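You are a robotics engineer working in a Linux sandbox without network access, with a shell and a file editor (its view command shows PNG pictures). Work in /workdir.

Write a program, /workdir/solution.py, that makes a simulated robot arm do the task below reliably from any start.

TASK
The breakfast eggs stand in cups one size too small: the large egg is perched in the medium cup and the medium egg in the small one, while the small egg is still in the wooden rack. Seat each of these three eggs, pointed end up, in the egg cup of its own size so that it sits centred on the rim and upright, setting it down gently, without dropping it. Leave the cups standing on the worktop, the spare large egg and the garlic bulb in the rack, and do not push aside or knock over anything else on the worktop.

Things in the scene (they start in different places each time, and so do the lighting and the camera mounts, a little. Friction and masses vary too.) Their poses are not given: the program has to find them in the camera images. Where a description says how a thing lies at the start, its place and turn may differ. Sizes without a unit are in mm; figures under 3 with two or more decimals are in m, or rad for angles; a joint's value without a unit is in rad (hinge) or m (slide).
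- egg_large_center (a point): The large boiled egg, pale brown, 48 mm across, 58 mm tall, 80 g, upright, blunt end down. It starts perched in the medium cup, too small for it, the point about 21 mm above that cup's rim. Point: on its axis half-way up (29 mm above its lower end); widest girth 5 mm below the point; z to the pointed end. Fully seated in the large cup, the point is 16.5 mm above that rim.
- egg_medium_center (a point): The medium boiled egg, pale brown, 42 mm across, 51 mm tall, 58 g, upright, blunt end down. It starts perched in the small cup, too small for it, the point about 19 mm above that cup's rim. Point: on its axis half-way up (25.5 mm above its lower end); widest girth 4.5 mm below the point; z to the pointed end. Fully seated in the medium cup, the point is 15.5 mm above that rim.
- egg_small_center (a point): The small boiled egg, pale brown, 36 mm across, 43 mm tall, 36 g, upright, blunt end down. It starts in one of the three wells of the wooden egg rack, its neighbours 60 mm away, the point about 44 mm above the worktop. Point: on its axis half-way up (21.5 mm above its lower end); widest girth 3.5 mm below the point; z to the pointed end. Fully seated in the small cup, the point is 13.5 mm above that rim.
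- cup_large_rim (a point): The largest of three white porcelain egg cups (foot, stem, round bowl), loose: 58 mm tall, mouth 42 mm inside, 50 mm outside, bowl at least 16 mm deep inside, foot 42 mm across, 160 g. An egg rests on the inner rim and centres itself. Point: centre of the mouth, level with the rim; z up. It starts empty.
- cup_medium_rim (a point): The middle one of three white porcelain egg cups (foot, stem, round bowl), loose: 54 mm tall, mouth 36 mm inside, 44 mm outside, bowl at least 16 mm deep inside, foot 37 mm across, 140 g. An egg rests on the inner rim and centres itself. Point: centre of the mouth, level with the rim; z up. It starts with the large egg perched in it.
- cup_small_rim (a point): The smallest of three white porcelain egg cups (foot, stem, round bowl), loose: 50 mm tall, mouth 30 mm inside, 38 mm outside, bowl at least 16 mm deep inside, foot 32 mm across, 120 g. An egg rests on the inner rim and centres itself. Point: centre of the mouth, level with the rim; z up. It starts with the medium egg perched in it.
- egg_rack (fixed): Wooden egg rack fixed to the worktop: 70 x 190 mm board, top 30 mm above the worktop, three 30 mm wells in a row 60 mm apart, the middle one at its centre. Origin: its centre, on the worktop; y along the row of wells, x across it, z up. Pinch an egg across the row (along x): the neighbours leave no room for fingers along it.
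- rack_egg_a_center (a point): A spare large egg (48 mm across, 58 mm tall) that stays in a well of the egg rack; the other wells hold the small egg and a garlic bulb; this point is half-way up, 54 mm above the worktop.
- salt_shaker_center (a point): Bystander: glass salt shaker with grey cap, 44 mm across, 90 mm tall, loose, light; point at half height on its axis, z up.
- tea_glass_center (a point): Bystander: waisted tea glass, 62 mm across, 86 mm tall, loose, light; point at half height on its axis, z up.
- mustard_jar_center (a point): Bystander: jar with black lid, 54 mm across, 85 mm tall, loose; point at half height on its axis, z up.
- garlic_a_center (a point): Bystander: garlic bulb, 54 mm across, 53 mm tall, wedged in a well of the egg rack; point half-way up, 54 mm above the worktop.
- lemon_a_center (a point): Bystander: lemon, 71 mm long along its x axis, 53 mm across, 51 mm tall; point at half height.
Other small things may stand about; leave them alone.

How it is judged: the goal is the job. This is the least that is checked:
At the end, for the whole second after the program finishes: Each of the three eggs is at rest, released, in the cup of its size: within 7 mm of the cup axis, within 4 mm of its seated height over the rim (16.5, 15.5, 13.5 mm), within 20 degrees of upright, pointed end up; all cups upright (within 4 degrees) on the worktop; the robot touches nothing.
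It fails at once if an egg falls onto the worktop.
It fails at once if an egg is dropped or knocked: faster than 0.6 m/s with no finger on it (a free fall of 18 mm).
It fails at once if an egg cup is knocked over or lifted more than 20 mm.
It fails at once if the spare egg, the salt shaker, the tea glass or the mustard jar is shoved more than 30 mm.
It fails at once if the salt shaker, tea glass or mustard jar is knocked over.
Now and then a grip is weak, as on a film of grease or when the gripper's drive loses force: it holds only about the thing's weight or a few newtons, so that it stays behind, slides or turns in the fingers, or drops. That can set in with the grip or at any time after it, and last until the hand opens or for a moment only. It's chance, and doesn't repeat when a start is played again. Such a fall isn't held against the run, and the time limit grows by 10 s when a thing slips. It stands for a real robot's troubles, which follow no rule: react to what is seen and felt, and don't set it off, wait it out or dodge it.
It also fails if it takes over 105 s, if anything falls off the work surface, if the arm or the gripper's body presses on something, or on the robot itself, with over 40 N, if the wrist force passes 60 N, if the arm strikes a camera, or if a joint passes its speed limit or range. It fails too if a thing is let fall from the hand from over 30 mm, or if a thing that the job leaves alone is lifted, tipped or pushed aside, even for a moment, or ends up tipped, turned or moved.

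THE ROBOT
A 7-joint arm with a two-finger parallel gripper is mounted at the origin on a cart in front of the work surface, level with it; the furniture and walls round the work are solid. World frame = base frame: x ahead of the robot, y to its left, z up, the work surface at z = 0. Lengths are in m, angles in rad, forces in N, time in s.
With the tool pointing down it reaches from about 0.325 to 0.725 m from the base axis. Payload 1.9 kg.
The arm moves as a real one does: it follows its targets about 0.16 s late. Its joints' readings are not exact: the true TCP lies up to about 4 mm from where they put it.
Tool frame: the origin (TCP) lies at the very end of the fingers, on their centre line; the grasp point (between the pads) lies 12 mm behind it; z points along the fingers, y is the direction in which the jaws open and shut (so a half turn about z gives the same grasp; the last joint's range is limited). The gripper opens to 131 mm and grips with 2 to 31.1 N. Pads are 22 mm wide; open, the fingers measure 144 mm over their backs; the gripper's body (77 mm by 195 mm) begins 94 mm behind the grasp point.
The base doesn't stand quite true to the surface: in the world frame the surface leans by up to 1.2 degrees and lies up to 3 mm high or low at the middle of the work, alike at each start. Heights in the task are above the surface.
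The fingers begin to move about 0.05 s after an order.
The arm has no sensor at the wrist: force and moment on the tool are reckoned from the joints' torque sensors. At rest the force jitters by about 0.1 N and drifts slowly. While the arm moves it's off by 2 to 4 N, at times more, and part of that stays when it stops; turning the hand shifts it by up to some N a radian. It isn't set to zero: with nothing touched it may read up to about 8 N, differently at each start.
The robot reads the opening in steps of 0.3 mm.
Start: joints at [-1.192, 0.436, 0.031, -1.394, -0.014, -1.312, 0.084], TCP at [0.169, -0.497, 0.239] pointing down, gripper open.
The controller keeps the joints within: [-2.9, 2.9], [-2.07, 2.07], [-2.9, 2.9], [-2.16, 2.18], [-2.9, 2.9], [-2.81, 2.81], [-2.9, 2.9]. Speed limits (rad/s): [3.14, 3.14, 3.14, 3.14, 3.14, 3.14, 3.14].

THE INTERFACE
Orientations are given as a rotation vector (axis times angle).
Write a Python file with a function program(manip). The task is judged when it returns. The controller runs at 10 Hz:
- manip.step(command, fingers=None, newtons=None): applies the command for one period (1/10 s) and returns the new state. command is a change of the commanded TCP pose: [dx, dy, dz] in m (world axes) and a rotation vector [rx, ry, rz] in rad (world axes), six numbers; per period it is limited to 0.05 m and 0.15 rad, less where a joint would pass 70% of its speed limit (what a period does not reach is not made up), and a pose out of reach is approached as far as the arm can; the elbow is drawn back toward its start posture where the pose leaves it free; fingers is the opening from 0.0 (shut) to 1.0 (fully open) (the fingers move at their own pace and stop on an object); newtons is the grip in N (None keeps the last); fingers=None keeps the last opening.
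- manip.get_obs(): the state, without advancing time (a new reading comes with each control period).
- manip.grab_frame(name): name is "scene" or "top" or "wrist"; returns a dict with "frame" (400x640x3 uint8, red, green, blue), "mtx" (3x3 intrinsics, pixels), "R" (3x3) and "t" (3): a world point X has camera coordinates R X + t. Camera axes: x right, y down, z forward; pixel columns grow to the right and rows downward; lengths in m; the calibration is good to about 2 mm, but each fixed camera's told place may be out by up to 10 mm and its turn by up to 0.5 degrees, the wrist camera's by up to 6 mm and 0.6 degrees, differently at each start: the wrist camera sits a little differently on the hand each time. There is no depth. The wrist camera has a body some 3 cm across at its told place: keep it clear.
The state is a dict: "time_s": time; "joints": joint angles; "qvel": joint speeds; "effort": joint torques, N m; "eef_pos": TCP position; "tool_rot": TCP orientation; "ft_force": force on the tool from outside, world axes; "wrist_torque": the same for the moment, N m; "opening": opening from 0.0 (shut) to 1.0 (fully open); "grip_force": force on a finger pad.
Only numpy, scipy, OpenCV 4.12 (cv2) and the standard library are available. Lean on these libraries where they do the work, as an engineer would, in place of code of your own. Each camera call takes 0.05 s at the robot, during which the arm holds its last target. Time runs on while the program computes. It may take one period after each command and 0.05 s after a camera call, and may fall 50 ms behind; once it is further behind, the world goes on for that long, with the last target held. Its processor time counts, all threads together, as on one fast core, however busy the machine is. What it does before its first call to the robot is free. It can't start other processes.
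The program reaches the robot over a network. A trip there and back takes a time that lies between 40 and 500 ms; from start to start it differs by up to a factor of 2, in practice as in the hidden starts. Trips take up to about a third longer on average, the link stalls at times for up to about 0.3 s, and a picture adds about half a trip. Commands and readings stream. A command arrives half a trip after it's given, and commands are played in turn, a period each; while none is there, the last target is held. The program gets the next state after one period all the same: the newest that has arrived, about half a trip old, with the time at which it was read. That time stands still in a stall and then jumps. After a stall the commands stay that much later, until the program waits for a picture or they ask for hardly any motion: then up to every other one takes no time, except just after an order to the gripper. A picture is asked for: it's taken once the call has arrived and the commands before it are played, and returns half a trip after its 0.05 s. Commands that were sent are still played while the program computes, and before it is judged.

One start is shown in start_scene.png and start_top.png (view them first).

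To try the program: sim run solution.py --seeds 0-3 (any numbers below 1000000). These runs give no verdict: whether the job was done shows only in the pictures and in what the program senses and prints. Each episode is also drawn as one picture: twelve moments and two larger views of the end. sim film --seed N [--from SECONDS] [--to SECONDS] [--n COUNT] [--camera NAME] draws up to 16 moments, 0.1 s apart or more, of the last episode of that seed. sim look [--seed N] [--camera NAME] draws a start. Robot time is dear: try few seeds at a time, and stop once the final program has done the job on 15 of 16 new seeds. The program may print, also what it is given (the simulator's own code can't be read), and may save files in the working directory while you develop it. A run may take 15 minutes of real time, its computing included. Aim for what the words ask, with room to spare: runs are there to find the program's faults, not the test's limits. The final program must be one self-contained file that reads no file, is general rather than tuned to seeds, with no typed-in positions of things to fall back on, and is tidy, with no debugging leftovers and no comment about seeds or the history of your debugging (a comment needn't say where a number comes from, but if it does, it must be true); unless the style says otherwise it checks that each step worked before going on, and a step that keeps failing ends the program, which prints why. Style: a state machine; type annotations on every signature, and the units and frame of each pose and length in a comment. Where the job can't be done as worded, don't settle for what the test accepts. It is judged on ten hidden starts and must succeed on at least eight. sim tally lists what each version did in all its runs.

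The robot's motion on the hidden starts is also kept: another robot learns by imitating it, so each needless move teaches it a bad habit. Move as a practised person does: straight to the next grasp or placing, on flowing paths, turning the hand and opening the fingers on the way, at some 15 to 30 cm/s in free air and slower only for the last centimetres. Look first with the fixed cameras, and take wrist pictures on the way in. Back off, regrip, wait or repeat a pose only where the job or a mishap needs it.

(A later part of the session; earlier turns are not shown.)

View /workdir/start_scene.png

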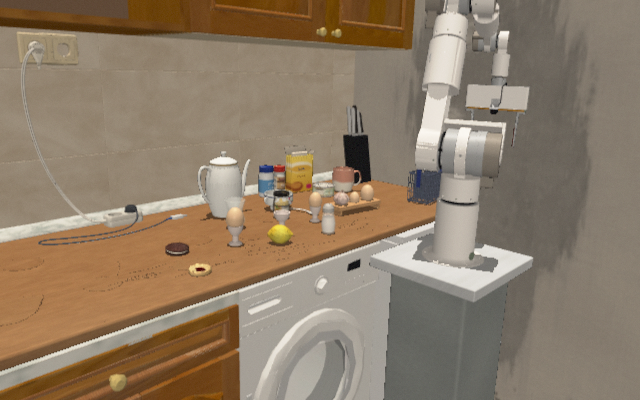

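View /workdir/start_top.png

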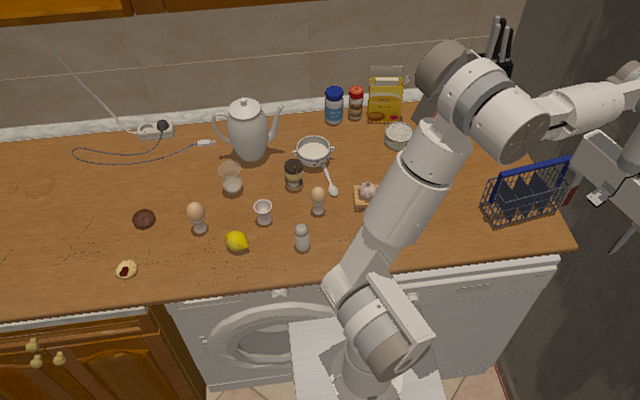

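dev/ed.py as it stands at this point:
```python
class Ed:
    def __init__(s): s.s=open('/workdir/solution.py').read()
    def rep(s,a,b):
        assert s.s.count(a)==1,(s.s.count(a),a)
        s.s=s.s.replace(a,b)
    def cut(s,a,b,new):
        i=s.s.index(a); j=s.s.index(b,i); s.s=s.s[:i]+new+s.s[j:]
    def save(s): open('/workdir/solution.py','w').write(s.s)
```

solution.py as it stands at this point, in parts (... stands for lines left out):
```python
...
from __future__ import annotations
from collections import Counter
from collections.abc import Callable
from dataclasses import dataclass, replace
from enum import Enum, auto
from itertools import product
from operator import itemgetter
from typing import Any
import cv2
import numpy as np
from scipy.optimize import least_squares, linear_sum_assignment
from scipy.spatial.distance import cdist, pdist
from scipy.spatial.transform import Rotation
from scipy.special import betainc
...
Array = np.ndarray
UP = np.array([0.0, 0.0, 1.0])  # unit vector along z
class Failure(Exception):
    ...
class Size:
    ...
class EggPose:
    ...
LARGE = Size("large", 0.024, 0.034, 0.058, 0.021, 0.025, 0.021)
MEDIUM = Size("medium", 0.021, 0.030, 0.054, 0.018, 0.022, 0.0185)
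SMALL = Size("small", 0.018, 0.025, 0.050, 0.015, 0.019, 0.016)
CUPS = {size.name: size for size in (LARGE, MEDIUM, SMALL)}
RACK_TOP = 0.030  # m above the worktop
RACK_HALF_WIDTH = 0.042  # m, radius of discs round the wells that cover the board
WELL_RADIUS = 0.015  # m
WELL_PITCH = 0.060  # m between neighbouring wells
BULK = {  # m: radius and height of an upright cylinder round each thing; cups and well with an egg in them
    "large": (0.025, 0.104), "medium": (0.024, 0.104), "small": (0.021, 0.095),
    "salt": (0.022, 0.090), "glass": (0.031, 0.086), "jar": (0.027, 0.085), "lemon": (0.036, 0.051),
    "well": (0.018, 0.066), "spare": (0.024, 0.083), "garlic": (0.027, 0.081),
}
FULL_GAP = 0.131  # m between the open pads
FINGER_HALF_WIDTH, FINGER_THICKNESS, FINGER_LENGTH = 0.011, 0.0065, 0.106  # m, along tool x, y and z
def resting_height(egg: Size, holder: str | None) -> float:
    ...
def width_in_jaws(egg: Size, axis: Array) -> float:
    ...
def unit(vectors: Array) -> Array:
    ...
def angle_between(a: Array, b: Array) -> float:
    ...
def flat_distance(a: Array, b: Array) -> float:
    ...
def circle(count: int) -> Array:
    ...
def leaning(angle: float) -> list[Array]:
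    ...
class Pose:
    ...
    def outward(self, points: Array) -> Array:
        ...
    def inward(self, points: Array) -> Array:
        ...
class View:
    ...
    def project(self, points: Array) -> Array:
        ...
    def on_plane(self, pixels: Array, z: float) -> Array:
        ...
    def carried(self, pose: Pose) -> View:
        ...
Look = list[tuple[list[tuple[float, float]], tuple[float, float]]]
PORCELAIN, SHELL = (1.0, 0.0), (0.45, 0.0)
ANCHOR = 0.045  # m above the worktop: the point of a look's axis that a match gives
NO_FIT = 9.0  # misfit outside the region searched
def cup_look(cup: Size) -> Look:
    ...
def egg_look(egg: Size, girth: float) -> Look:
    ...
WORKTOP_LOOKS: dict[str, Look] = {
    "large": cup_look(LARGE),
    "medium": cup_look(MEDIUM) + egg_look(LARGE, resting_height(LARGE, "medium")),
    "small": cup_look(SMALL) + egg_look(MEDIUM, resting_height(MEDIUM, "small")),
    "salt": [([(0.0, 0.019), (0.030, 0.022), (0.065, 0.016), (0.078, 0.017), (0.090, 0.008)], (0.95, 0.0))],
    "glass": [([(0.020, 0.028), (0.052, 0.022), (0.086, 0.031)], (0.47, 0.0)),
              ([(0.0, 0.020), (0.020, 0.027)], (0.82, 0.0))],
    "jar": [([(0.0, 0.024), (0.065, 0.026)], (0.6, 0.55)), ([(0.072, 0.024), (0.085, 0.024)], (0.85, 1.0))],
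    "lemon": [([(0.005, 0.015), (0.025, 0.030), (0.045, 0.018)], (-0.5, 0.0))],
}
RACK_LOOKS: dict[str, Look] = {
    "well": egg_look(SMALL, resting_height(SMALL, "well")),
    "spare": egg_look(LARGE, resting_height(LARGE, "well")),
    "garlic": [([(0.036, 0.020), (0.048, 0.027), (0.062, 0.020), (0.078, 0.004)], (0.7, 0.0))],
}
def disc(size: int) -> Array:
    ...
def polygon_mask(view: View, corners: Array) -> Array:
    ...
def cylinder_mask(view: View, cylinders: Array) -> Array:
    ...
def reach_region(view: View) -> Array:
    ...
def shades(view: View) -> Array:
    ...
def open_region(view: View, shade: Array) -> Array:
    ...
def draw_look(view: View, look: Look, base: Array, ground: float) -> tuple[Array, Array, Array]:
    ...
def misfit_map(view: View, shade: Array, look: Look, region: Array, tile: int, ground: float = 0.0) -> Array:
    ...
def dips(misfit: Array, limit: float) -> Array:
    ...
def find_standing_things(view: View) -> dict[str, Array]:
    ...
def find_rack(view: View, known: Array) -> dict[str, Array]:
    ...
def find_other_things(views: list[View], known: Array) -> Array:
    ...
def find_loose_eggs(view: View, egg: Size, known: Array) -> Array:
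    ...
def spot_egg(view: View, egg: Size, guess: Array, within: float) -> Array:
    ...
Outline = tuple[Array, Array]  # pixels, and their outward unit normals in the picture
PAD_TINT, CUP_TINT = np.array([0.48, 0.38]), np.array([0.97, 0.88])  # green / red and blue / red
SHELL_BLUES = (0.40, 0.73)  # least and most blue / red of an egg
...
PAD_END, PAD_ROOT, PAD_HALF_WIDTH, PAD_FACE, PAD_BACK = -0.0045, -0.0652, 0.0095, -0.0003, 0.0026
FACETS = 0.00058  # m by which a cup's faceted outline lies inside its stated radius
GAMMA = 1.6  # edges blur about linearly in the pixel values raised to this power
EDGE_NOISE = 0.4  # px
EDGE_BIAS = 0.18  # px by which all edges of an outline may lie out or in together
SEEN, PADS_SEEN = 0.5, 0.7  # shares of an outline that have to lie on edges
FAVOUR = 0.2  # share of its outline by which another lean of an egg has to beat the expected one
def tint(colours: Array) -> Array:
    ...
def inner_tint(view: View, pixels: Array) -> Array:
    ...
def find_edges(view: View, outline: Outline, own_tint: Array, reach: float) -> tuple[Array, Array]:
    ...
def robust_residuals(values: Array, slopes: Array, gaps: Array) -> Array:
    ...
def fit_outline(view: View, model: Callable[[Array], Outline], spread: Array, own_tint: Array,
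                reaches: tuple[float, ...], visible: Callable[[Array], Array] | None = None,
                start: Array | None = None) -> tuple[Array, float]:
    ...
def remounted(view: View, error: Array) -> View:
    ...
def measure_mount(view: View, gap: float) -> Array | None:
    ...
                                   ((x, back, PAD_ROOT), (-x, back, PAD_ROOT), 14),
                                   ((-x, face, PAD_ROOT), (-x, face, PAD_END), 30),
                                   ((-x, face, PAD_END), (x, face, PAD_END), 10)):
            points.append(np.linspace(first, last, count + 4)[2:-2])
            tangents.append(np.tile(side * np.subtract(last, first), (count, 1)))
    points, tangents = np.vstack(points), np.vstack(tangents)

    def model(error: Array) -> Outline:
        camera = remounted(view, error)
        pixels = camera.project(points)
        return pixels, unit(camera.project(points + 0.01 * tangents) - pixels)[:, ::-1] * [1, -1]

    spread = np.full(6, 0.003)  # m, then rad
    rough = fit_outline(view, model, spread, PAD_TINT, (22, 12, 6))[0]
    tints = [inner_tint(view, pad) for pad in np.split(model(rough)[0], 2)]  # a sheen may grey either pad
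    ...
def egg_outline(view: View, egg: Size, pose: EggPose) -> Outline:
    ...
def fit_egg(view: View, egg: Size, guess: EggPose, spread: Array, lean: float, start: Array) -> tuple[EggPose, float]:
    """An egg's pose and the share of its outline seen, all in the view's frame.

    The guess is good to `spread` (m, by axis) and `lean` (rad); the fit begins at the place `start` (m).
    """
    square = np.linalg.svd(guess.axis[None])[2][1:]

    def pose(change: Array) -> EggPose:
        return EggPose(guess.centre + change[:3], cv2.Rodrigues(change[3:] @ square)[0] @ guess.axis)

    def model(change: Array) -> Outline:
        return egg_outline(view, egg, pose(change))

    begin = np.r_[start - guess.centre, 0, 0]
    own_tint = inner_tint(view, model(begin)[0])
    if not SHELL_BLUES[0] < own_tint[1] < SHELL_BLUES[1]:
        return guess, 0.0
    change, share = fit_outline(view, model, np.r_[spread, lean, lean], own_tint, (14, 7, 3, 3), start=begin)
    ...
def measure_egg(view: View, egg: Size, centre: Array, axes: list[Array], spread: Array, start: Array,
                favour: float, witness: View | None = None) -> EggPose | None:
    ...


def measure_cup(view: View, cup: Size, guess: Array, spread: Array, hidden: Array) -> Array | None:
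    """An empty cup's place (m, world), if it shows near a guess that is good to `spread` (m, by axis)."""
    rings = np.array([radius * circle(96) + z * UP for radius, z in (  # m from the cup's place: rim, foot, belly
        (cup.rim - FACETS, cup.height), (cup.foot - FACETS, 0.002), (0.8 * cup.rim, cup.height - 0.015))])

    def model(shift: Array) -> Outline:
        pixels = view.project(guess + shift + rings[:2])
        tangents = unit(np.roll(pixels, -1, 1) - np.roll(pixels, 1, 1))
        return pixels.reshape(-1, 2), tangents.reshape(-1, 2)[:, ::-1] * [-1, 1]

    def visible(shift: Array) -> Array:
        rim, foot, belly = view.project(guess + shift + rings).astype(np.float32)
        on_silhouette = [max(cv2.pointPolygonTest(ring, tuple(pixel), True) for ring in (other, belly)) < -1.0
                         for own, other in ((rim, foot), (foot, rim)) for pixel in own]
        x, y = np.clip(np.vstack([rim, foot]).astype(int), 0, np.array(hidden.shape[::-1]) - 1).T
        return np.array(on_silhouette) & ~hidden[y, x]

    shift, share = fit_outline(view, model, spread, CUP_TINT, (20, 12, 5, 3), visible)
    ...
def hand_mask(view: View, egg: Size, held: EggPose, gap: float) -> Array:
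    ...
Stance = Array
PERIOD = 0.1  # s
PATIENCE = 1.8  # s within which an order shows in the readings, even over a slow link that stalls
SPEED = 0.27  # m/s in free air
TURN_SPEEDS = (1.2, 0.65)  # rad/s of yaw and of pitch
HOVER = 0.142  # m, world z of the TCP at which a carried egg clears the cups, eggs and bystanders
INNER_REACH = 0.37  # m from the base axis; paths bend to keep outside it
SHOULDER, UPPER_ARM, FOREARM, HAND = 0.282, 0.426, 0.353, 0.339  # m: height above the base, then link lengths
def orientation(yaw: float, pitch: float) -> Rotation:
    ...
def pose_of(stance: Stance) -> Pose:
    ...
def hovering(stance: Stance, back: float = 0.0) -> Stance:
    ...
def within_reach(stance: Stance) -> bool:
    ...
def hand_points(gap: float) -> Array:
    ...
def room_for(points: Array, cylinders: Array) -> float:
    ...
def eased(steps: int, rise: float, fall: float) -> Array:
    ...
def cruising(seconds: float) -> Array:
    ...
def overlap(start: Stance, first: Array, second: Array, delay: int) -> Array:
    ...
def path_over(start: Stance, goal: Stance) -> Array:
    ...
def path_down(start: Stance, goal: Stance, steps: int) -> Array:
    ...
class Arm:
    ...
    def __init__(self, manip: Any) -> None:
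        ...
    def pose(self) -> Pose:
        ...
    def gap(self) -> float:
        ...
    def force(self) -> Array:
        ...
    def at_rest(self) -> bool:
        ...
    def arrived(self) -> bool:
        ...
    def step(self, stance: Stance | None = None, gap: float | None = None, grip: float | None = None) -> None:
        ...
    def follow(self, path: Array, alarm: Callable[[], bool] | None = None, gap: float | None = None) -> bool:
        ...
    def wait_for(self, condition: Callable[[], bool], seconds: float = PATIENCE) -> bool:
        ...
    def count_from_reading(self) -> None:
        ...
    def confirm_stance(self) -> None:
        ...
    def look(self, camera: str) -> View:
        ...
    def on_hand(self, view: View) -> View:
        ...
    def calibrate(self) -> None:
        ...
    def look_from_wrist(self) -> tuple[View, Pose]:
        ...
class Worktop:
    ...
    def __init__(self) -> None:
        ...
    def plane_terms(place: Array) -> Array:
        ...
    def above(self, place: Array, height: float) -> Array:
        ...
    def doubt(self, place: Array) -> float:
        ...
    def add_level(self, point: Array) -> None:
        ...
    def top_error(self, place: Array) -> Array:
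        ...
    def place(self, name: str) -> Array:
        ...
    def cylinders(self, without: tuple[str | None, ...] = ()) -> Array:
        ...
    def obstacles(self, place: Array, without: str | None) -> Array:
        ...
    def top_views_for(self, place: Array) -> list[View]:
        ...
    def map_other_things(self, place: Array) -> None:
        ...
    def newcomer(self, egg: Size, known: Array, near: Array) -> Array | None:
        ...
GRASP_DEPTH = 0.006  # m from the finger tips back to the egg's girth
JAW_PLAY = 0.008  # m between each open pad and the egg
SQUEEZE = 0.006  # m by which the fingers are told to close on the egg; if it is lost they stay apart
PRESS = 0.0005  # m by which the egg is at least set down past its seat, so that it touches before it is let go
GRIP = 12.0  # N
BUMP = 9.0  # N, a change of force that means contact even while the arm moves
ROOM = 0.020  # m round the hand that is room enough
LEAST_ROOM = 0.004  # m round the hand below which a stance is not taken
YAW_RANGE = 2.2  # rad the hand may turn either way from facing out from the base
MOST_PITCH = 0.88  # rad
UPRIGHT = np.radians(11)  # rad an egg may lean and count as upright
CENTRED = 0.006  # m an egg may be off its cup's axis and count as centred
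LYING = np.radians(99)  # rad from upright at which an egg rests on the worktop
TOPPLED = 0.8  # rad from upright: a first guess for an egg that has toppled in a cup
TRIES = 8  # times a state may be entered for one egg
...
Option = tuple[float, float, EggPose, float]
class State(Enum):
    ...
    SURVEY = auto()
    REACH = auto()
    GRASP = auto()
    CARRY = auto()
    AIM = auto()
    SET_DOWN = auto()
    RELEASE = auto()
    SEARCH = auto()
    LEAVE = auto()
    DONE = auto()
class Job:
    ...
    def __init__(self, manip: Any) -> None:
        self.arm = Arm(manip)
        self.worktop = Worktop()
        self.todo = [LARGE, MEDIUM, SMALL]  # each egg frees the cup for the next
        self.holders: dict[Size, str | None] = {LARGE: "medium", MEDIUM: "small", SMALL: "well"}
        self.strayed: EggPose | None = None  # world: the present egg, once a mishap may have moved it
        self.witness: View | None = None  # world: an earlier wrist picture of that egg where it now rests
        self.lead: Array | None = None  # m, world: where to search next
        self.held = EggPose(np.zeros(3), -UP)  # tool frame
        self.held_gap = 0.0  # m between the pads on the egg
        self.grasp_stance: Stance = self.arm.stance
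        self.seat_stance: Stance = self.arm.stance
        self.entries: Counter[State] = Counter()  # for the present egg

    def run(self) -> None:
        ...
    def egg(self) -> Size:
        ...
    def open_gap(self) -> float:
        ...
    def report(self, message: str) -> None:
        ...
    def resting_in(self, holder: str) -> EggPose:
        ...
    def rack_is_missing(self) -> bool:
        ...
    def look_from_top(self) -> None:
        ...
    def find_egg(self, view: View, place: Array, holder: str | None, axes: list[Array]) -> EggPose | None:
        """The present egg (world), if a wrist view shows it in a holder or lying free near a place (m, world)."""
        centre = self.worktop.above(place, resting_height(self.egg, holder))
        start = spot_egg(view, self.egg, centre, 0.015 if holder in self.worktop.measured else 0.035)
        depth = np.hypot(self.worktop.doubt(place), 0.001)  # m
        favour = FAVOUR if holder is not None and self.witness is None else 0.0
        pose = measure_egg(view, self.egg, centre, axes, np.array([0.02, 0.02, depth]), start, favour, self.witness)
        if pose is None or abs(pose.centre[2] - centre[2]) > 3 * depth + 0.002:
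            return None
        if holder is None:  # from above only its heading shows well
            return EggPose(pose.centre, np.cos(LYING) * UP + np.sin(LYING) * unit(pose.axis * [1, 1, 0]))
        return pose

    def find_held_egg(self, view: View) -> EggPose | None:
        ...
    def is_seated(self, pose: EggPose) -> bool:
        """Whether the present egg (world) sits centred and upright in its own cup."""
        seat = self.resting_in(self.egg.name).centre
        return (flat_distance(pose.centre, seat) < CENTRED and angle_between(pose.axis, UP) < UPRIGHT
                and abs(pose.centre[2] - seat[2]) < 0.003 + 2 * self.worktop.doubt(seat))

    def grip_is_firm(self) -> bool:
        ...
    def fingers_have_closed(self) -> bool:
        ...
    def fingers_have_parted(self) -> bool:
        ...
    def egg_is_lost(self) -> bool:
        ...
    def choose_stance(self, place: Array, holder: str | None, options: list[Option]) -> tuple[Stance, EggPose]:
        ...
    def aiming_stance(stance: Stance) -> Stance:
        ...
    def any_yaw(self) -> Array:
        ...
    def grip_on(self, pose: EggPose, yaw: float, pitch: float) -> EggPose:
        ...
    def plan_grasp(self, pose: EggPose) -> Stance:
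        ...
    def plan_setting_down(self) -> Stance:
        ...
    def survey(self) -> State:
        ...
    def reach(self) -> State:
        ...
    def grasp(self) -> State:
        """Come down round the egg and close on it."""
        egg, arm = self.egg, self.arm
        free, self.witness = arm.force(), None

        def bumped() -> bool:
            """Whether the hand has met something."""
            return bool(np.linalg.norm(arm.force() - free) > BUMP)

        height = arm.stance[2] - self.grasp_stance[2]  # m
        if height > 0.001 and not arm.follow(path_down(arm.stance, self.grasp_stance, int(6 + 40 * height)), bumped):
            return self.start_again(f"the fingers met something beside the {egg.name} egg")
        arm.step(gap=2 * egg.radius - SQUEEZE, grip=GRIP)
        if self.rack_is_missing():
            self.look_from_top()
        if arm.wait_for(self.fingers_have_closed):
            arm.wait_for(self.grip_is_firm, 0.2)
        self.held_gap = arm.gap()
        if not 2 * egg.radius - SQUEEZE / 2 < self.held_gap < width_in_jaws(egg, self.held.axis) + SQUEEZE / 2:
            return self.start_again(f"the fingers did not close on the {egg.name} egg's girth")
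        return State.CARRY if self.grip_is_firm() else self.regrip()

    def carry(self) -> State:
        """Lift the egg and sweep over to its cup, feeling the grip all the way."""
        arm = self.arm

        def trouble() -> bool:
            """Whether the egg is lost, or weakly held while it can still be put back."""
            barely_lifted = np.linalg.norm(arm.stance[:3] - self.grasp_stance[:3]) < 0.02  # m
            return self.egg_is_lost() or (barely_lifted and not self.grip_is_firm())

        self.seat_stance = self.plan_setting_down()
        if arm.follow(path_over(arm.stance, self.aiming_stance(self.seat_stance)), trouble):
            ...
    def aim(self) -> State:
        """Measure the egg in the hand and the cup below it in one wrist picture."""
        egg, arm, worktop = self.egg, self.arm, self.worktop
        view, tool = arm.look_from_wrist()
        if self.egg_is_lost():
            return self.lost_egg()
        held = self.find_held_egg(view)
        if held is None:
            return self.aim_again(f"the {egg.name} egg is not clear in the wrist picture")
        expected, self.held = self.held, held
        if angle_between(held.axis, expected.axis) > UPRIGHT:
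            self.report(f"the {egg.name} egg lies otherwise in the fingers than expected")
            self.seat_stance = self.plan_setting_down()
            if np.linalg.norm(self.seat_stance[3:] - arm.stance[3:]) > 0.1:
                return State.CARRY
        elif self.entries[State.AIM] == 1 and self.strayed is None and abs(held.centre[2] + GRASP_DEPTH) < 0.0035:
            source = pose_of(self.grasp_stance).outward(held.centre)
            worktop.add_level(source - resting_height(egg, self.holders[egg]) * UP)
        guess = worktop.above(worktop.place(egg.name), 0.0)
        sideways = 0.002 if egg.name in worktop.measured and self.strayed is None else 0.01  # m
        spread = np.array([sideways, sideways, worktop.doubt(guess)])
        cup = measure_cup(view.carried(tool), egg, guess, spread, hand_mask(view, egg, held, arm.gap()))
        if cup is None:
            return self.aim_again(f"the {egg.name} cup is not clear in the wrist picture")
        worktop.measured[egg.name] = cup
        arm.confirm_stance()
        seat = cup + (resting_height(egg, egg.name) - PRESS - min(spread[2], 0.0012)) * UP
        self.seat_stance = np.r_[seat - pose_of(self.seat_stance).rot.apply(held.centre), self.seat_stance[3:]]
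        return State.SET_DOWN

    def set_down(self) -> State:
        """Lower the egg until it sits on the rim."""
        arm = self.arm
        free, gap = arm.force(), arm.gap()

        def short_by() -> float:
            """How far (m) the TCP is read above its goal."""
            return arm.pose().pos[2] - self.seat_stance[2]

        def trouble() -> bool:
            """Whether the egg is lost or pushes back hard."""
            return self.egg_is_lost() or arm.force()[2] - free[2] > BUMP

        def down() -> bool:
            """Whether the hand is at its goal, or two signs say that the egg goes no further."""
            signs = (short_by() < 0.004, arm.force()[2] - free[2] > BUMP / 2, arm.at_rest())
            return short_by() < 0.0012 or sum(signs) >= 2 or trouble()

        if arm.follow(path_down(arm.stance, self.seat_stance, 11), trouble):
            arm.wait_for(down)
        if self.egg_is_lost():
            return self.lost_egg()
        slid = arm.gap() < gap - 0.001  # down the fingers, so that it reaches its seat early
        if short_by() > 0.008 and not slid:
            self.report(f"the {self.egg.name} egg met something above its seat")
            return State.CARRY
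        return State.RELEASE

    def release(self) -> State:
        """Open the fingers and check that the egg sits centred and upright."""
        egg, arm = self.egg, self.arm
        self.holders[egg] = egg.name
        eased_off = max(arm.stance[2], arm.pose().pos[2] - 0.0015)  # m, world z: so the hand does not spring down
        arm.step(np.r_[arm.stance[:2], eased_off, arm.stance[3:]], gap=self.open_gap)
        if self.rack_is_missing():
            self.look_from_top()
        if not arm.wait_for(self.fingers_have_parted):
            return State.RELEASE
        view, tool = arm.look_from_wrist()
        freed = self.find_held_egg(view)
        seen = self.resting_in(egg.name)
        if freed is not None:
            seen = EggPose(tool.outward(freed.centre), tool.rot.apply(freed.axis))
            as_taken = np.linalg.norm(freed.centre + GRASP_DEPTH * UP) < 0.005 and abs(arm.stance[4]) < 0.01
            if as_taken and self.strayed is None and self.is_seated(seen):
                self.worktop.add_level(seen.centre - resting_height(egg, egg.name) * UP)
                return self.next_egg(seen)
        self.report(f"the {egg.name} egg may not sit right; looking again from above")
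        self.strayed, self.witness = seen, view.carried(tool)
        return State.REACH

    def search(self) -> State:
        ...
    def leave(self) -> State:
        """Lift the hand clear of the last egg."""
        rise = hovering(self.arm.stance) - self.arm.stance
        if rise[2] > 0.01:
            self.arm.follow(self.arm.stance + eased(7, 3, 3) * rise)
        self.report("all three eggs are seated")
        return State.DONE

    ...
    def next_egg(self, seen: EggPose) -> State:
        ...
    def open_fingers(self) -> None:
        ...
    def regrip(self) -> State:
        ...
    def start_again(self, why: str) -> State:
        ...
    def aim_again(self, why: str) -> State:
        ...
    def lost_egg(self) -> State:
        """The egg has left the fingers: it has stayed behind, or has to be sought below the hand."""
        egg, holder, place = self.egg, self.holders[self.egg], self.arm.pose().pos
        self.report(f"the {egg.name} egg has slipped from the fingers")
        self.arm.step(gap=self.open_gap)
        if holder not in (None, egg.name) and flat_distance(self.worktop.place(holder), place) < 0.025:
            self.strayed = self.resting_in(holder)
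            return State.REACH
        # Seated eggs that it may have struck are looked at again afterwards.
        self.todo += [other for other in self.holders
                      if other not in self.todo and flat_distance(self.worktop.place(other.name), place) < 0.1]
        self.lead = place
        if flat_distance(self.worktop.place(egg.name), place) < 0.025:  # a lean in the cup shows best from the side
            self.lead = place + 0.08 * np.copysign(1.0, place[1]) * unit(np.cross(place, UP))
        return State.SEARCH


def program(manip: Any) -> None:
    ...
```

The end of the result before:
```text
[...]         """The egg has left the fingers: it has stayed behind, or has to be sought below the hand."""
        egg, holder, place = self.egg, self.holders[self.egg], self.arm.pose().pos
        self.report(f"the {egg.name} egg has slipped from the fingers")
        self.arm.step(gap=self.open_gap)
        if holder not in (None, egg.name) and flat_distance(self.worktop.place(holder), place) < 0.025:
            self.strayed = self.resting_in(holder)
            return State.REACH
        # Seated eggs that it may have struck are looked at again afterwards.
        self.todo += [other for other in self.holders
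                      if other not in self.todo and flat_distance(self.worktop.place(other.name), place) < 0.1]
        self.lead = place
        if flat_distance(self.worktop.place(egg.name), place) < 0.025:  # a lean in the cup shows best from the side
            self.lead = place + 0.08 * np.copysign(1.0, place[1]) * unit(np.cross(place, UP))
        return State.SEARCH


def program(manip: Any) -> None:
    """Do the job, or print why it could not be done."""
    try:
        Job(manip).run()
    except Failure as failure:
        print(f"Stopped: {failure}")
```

```bash
cd /workdir && python3 - <<'E'
import sys; sys.path.insert(0,'dev')
from ed import Ed
e=Ed()
e.rep("if as_taken and self.strayed is None and self.is_seated(seen):","if as_taken and self.is_seated(seen):")
e.rep('''    def model(error: Array) -> Outline:
''','''    def model(error: Array) -> Outline:
        """The pads' outline for a mounting error (m in the tool frame, then rad)."""
''')
e.rep('''    def pose(change: Array) -> EggPose:
''','''    def pose(change: Array) -> EggPose:
        """The guess, shifted (m, the view's frame) and leaned two ways (rad)."""
''')
e.rep('''    def model(change: Array) -> Outline:
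''','''    def model(change: Array) -> Outline:
        """The outline of the guess so changed."""
''')
e.rep('''    def model(shift: Array) -> Outline:
''','''    def model(shift: Array) -> Outline:
        """The rim and the foot of a cup shifted (m, world) from the guess."""
''')
e.rep('''    def visible(shift: Array) -> Array:
''','''    def visible(shift: Array) -> Array:
        """Which of their points are on the silhouette of a cup so shifted, and not hidden."""
''')
e.rep("def trouble() -> bool:\n            \"\"\"Whether the egg is lost or pushes","def trouble() -> bool:\n            \"\"\"Whether the egg is lost or pushes")
e.rep("        free, gap = arm.force(), arm.gap()\n","        free, gap = arm.force(), arm.gap()  # N (world) and m, before the egg touches\n")
e.rep("        free, self.witness = arm.force(), None\n","        free = arm.force()  # N, world, with nothing touched\n        self.witness = None\n")
e.rep("        guess = worktop.above(worktop.place(egg.name), 0.0)\n","        guess = worktop.above(worktop.place(egg.name), 0.0)  # m, world\n")
e.rep("min(spread[2], 0.0012)) * UP\n","min(spread[2], 0.0012)) * UP  # m, world\n")
e.rep("            source = pose_of(self.grasp_stance).outward(held.centre)\n","            source = pose_of(self.grasp_stance).outward(held.centre)  # m, world: where the egg stood\n")
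e.rep("        rise = hovering(self.arm.stance) - self.arm.stance\n","        rise = hovering(self.arm.stance) - self.arm.stance  # m along world z\n")
e.rep("self.holders[self.egg], self.arm.pose().pos\n","self.holders[self.egg], self.arm.pose().pos  # place: m, world\n")
e.rep("        centre = self.worktop.above(place, resting_height(self.egg, holder))\n","        centre = self.worktop.above(place, resting_height(self.egg, holder))  # m, world\n")
e.rep("        seat = self.resting_in(self.egg.name).centre\n","        seat = self.resting_in(self.egg.name).centre  # m, world\n")
e.rep("        self.grasp_stance: Stance = self.arm.stance\n        self.seat_stance: Stance = self.arm.stance\n","        self.grasp_stance: Stance = self.arm.stance  # m and rad, world\n        self.seat_stance: Stance = self.arm.stance  # m and rad, world\n")
e.save()
E
awk 'length>120' solution.py; sim run solution.py --seeds 200-203
```

```text
seed 200: ran (27.89 s, 0.47 s of it while the program computed)
  peaks (forces smoothed over 0.04 s; joint_speed as a share of its limit): {'wrist_N': 8.08, 'joint_speed': 0.29}
  printed:
     10.3 s: the large egg sits in its cup, 1.4 mm off its axis, leaning 2 degrees
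     17.4 s: the medium egg sits in its cup, 0.2 mm off its axis, leaning 1 degrees
     25.7 s: the small egg sits in its cup, 1.5 mm off its axis, leaning 0 degrees
     26.4 s: all three eggs are seated
seed 201: ran (26.07 s, 0.39 s of it while the program computed)
  peaks (forces smoothed over 0.04 s; joint_speed as a share of its limit): {'wrist_N': 4.43, 'joint_speed': 0.19}
  printed:
      9.0 s: the large egg sits in its cup, 0.9 mm off its axis, leaning 1 degrees
     15.3 s: the medium egg sits in its cup, 0.8 mm off its axis, leaning 1 degrees
     23.9 s: the small egg sits in its cup, 0.9 mm off its axis, leaning 2 degrees
     24.6 s: all three eggs are seated
seed 202: ran (26.66 s, 0.31 s of it while the program computed)
  peaks (forces smoothed over 0.04 s; joint_speed as a share of its limit): {'wrist_N': 7.04, 'joint_speed': 0.48}
  printed:
      8.6 s: the large egg sits in its cup, 1.1 mm off its axis, leaning 0 degrees
     15.8 s: the medium egg sits in its cup, 0.7 mm off its axis, leaning 1 degrees
     24.5 s: the small egg sits in its cup, 0.9 mm off its axis, leaning 1 degrees
     25.2 s: all three eggs are seated
seed 203: ran (28.14 s, 0.28 s of it while the program computed)
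  peaks (forces smoothed over 0.04 s; joint_speed as a share of its limit): {'wrist_N': 6.19, 'joint_speed': 0.23}
  printed:
      9.3 s: the large egg sits in its cup, 0.9 mm off its axis, leaning 1 degrees
     16.7 s: the medium egg sits in its cup, 0.4 mm off its axis, leaning 1 degrees
     25.9 s: the small egg sits in its cup, 0.9 mm off its axis, leaning 1 degrees
     26.6 s: all three eggs are seated
seed 200 drawn, picture: /workdir/pics/film_36_200.png
seed 201 drawn, picture: /workdir/pics/film_36_201.png
seed 202 drawn, picture: /workdir/pics/film_36_202.png
seed 203 drawn, picture: /workdir/pics/film_36_203.png
4 run
```

```bash
cd /workdir && sim run solution.py --seeds 204-209 | grep -v drawn
```

```text
seed 204: ran (30.07 s, 0.31 s of it while the program computed)
  peaks (forces smoothed over 0.04 s; joint_speed as a share of its limit): {'wrist_N': 2.87, 'joint_speed': 0.2}
  printed:
     11.1 s: the large egg sits in its cup, 0.8 mm off its axis, leaning 1 degrees
     18.5 s: the medium egg sits in its cup, 1.1 mm off its axis, leaning 1 degrees
     27.9 s: the small egg sits in its cup, 0.9 mm off its axis, leaning 0 degrees
     28.6 s: all three eggs are seated
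seed 205: ran (26.34 s, 0.32 s of it while the program computed)
  peaks (forces smoothed over 0.04 s; joint_speed as a share of its limit): {'wrist_N': 5.83, 'joint_speed': 0.19}
  printed:
     10.0 s: the large egg sits in its cup, 0.9 mm off its axis, leaning 3 degrees
     16.1 s: the medium egg sits in its cup, 1.2 mm off its axis, leaning 1 degrees
     24.2 s: the small egg sits in its cup, 1.2 mm off its axis, leaning 2 degrees
     24.9 s: all three eggs are seated
seed 206: ran (27.08 s, 0.33 s of it while the program computed)
  peaks (forces smoothed over 0.04 s; joint_speed as a share of its limit): {'wrist_N': 6.22, 'joint_speed': 0.2}
  printed:
      9.4 s: the large egg sits in its cup, 0.4 mm off its axis, leaning 1 degrees
     16.1 s: the medium egg sits in its cup, 1.0 mm off its axis, leaning 0 degrees
     24.9 s: the small egg sits in its cup, 1.2 mm off its axis, leaning 0 degrees
     25.6 s: all three eggs are seated
seed 207: ran (27.3 s, 0.42 s of it while the program computed)
  peaks (forces smoothed over 0.04 s; joint_speed as a share of its limit): {'wrist_N': 6.2, 'joint_speed': 0.18}
  printed:
      9.4 s: the large egg sits in its cup, 0.8 mm off its axis, leaning 1 degrees
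     16.2 s: the medium egg sits in its cup, 0.8 mm off its axis, leaning 2 degrees
     25.2 s: the small egg sits in its cup, 1.1 mm off its axis, leaning 1 degrees
     25.9 s: all three eggs are seated
seed 208: ran (27.62 s, 0.45 s of it while the program computed)
  peaks (forces smoothed over 0.04 s; joint_speed as a share of its limit): {'wrist_N': 6.53, 'joint_speed': 0.2}
  printed:
      9.3 s: the large egg sits in its cup, 0.5 mm off its axis, leaning 1 degrees
     16.5 s: the medium egg sits in its cup, 0.7 mm off its axis, leaning 1 degrees
     25.4 s: the small egg sits in its cup, 0.8 mm off its axis, leaning 2 degrees
     26.1 s: all three eggs are seated
seed 209: ran (28.89 s, 0.34 s of it while the program computed)
  peaks (forces smoothed over 0.04 s; joint_speed as a share of its limit): {'wrist_N': 7.11, 'joint_speed': 0.2}
  printed:
      9.6 s: the large egg sits in its cup, 0.8 mm off its axis, leaning 1 degrees
     17.0 s: the medium egg sits in its cup, 0.9 mm off its axis, leaning 1 degrees
     26.7 s: the small egg sits in its cup, 1.0 mm off its axis, leaning 1 degrees
     27.4 s: all three eggs are seated
6 run
```

```bash
cd /workdir && sim run solution.py --seeds 210-215 | grep -v drawn; sim tally | tail -3; ls pics | grep -E "_2[01][0-9].png"
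```

```text
seed 210: ran (29.12 s, 0.31 s of it while the program computed)
  peaks (forces smoothed over 0.04 s; joint_speed as a share of its limit): {'wrist_N': 6.62, 'joint_speed': 0.23}
  printed:
     10.8 s: the large egg sits in its cup, 0.6 mm off its axis, leaning 1 degrees
     17.8 s: the medium egg sits in its cup, 1.3 mm off its axis, leaning 2 degrees
     26.9 s: the small egg sits in its cup, 1.4 mm off its axis, leaning 1 degrees
     27.6 s: all three eggs are seated
seed 211: ran (27.15 s, 0.31 s of it while the program computed)
  peaks (forces smoothed over 0.04 s; joint_speed as a share of its limit): {'wrist_N': 6.99, 'joint_speed': 0.53}
  printed:
      5.6 s: the grip on the large egg is weak; gripping again
     10.6 s: the large egg sits in its cup, 1.3 mm off its axis, leaning 2 degrees
     17.0 s: the medium egg sits in its cup, 1.1 mm off its axis, leaning 1 degrees
     25.0 s: the small egg sits in its cup, 1.6 mm off its axis, leaning 3 degrees
     25.7 s: all three eggs are seated
seed 212: ran (29.32 s, 0.33 s of it while the program computed)
  peaks (forces smoothed over 0.04 s; joint_speed as a share of its limit): {'wrist_N': 14.36, 'joint_speed': 0.24}
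  printed:
      9.5 s: the large egg sits in its cup, 2.6 mm off its axis, leaning 3 degrees
     17.1 s: the medium egg sits in its cup, 0.2 mm off its axis, leaning 2 degrees
     27.1 s: the small egg sits in its cup, 2.3 mm off its axis, leaning 1 degrees
     27.8 s: all three eggs are seated
seed 213: ran (27.96 s, 0.35 s of it while the program computed)
  peaks (forces smoothed over 0.04 s; joint_speed as a share of its limit): {'wrist_N': 2.33, 'joint_speed': 0.21}
  printed:
     10.1 s: the large egg sits in its cup, 1.0 mm off its axis, leaning 1 degrees
     16.9 s: the medium egg sits in its cup, 1.0 mm off its axis, leaning 1 degrees
     25.8 s: the small egg sits in its cup, 0.8 mm off its axis, leaning 1 degrees
     26.5 s: all three eggs are seated
seed 214: ran (28.82 s, 0.26 s of it while the program computed)
  peaks (forces smoothed over 0.04 s; joint_speed as a share of its limit): {'wrist_N': 4.22, 'joint_speed': 0.17}
  printed:
      9.6 s: the large egg sits in its cup, 0.7 mm off its axis, leaning 1 degrees
     17.6 s: the medium egg sits in its cup, 0.7 mm off its axis, leaning 1 degrees
     26.6 s: the small egg sits in its cup, 1.1 mm off its axis, leaning 1 degrees
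     27.3 s: all three eggs are seated
seed 215: ran (27.83 s, 0.37 s of it while the program computed)
  peaks (forces smoothed over 0.04 s; joint_speed as a share of its limit): {'wrist_N': 12.58, 'joint_speed': 0.22}
  printed:
      9.8 s: the large egg sits in its cup, 2.0 mm off its axis, leaning 3 degrees
     16.4 s: the medium egg sits in its cup, 1.0 mm off its axis, leaning 1 degrees
     25.6 s: the small egg sits in its cup, 1.0 mm off its axis, leaning 1 degrees
     26.3 s: all three eggs are seated
6 run
version 19, dev/cur.py: 1 runs, on seeds 17; peak wrist force 8 N, highest fall 79 mm, largest shift of a thing to be left alone 4 mm
version 20, dev/cur.py: 1 runs, on seeds 78; peak wrist force 28 N, highest fall 43 mm, largest shift of a thing to be left alone 0 mm
version 21, solution.py as it stands: 16 runs, on seeds 200-215; peak wrist force 14 N, highest fall 0 mm, largest shift of a thing to be left alone 0 mm
film_36_200.png
film_36_201.png
film_36_202.png
film_36_203.png
film_42_204.png
film_42_205.png
film_42_206.png
film_42_207.png
film_42_208.png
film_42_209.png
film_48_210.png
film_48_211.png
film_48_212.png
film_48_213.png
film_48_214.png
film_48_215.png
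```

```bash
cd /workdir && python3 - <<'E'
import cv2,glob,numpy as np
fs=sorted(glob.glob('pics/film_*_2[01][0-9].png'),key=lambda f:f[-7:-4]); ims=[]
for f in fs:
    im=cv2.imread(f); a=im[675:,:600]; b=im[675:,600:][190:340,110:440]; s=im[450:675,900:][85:150,60:200]
    a=cv2.resize(a,(300,225),interpolation=cv2.INTER_AREA); b=cv2.resize(b,(495,225),interpolation=cv2.INTER_CUBIC)
    m=np.hstack([a,b]); cv2.putText(m,f[-7:-4],(305,215),0,.8,(255,255,255),2); ims.append(m)
cv2.imwrite('m.png',np.vstack([np.hstack(ims[i:i+2]) for i in range(0,16,2)]))
E
sim tally | tail -1; grep -nE "DBG|seed|pickle|open\(" solution.py; wc -l solution.py
```

View /workdir/m.png

```text
version 21, solution.py as it stands: 16 runs, on seeds 200-215; peak wrist force 14 N, highest fall 0 mm, largest shift of a thing to be left alone 0 mm
1311 solution.py
```

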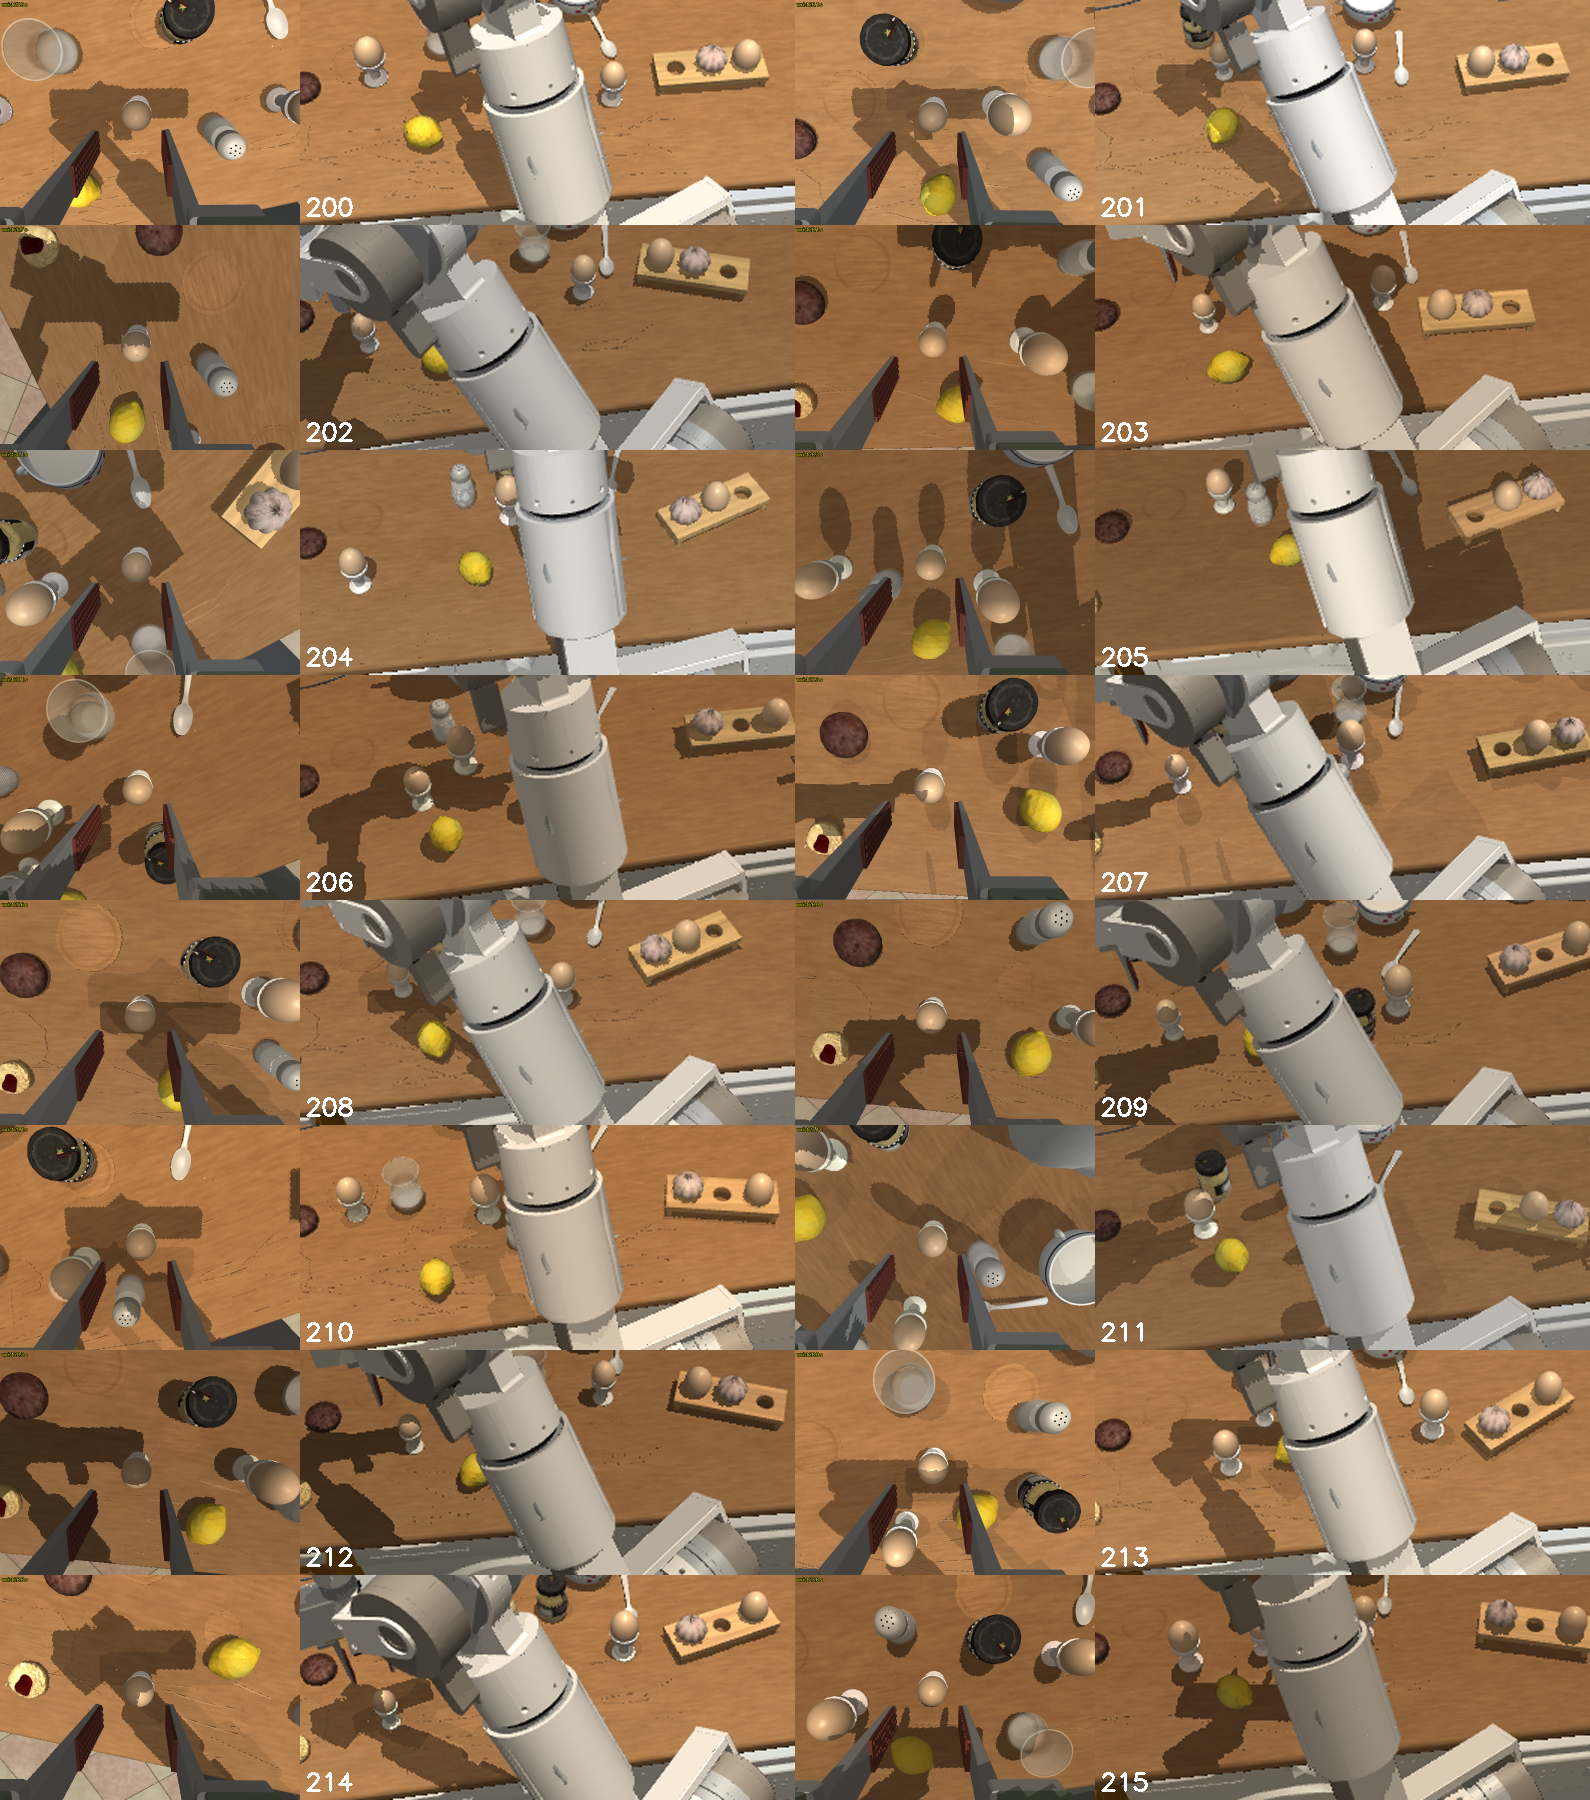

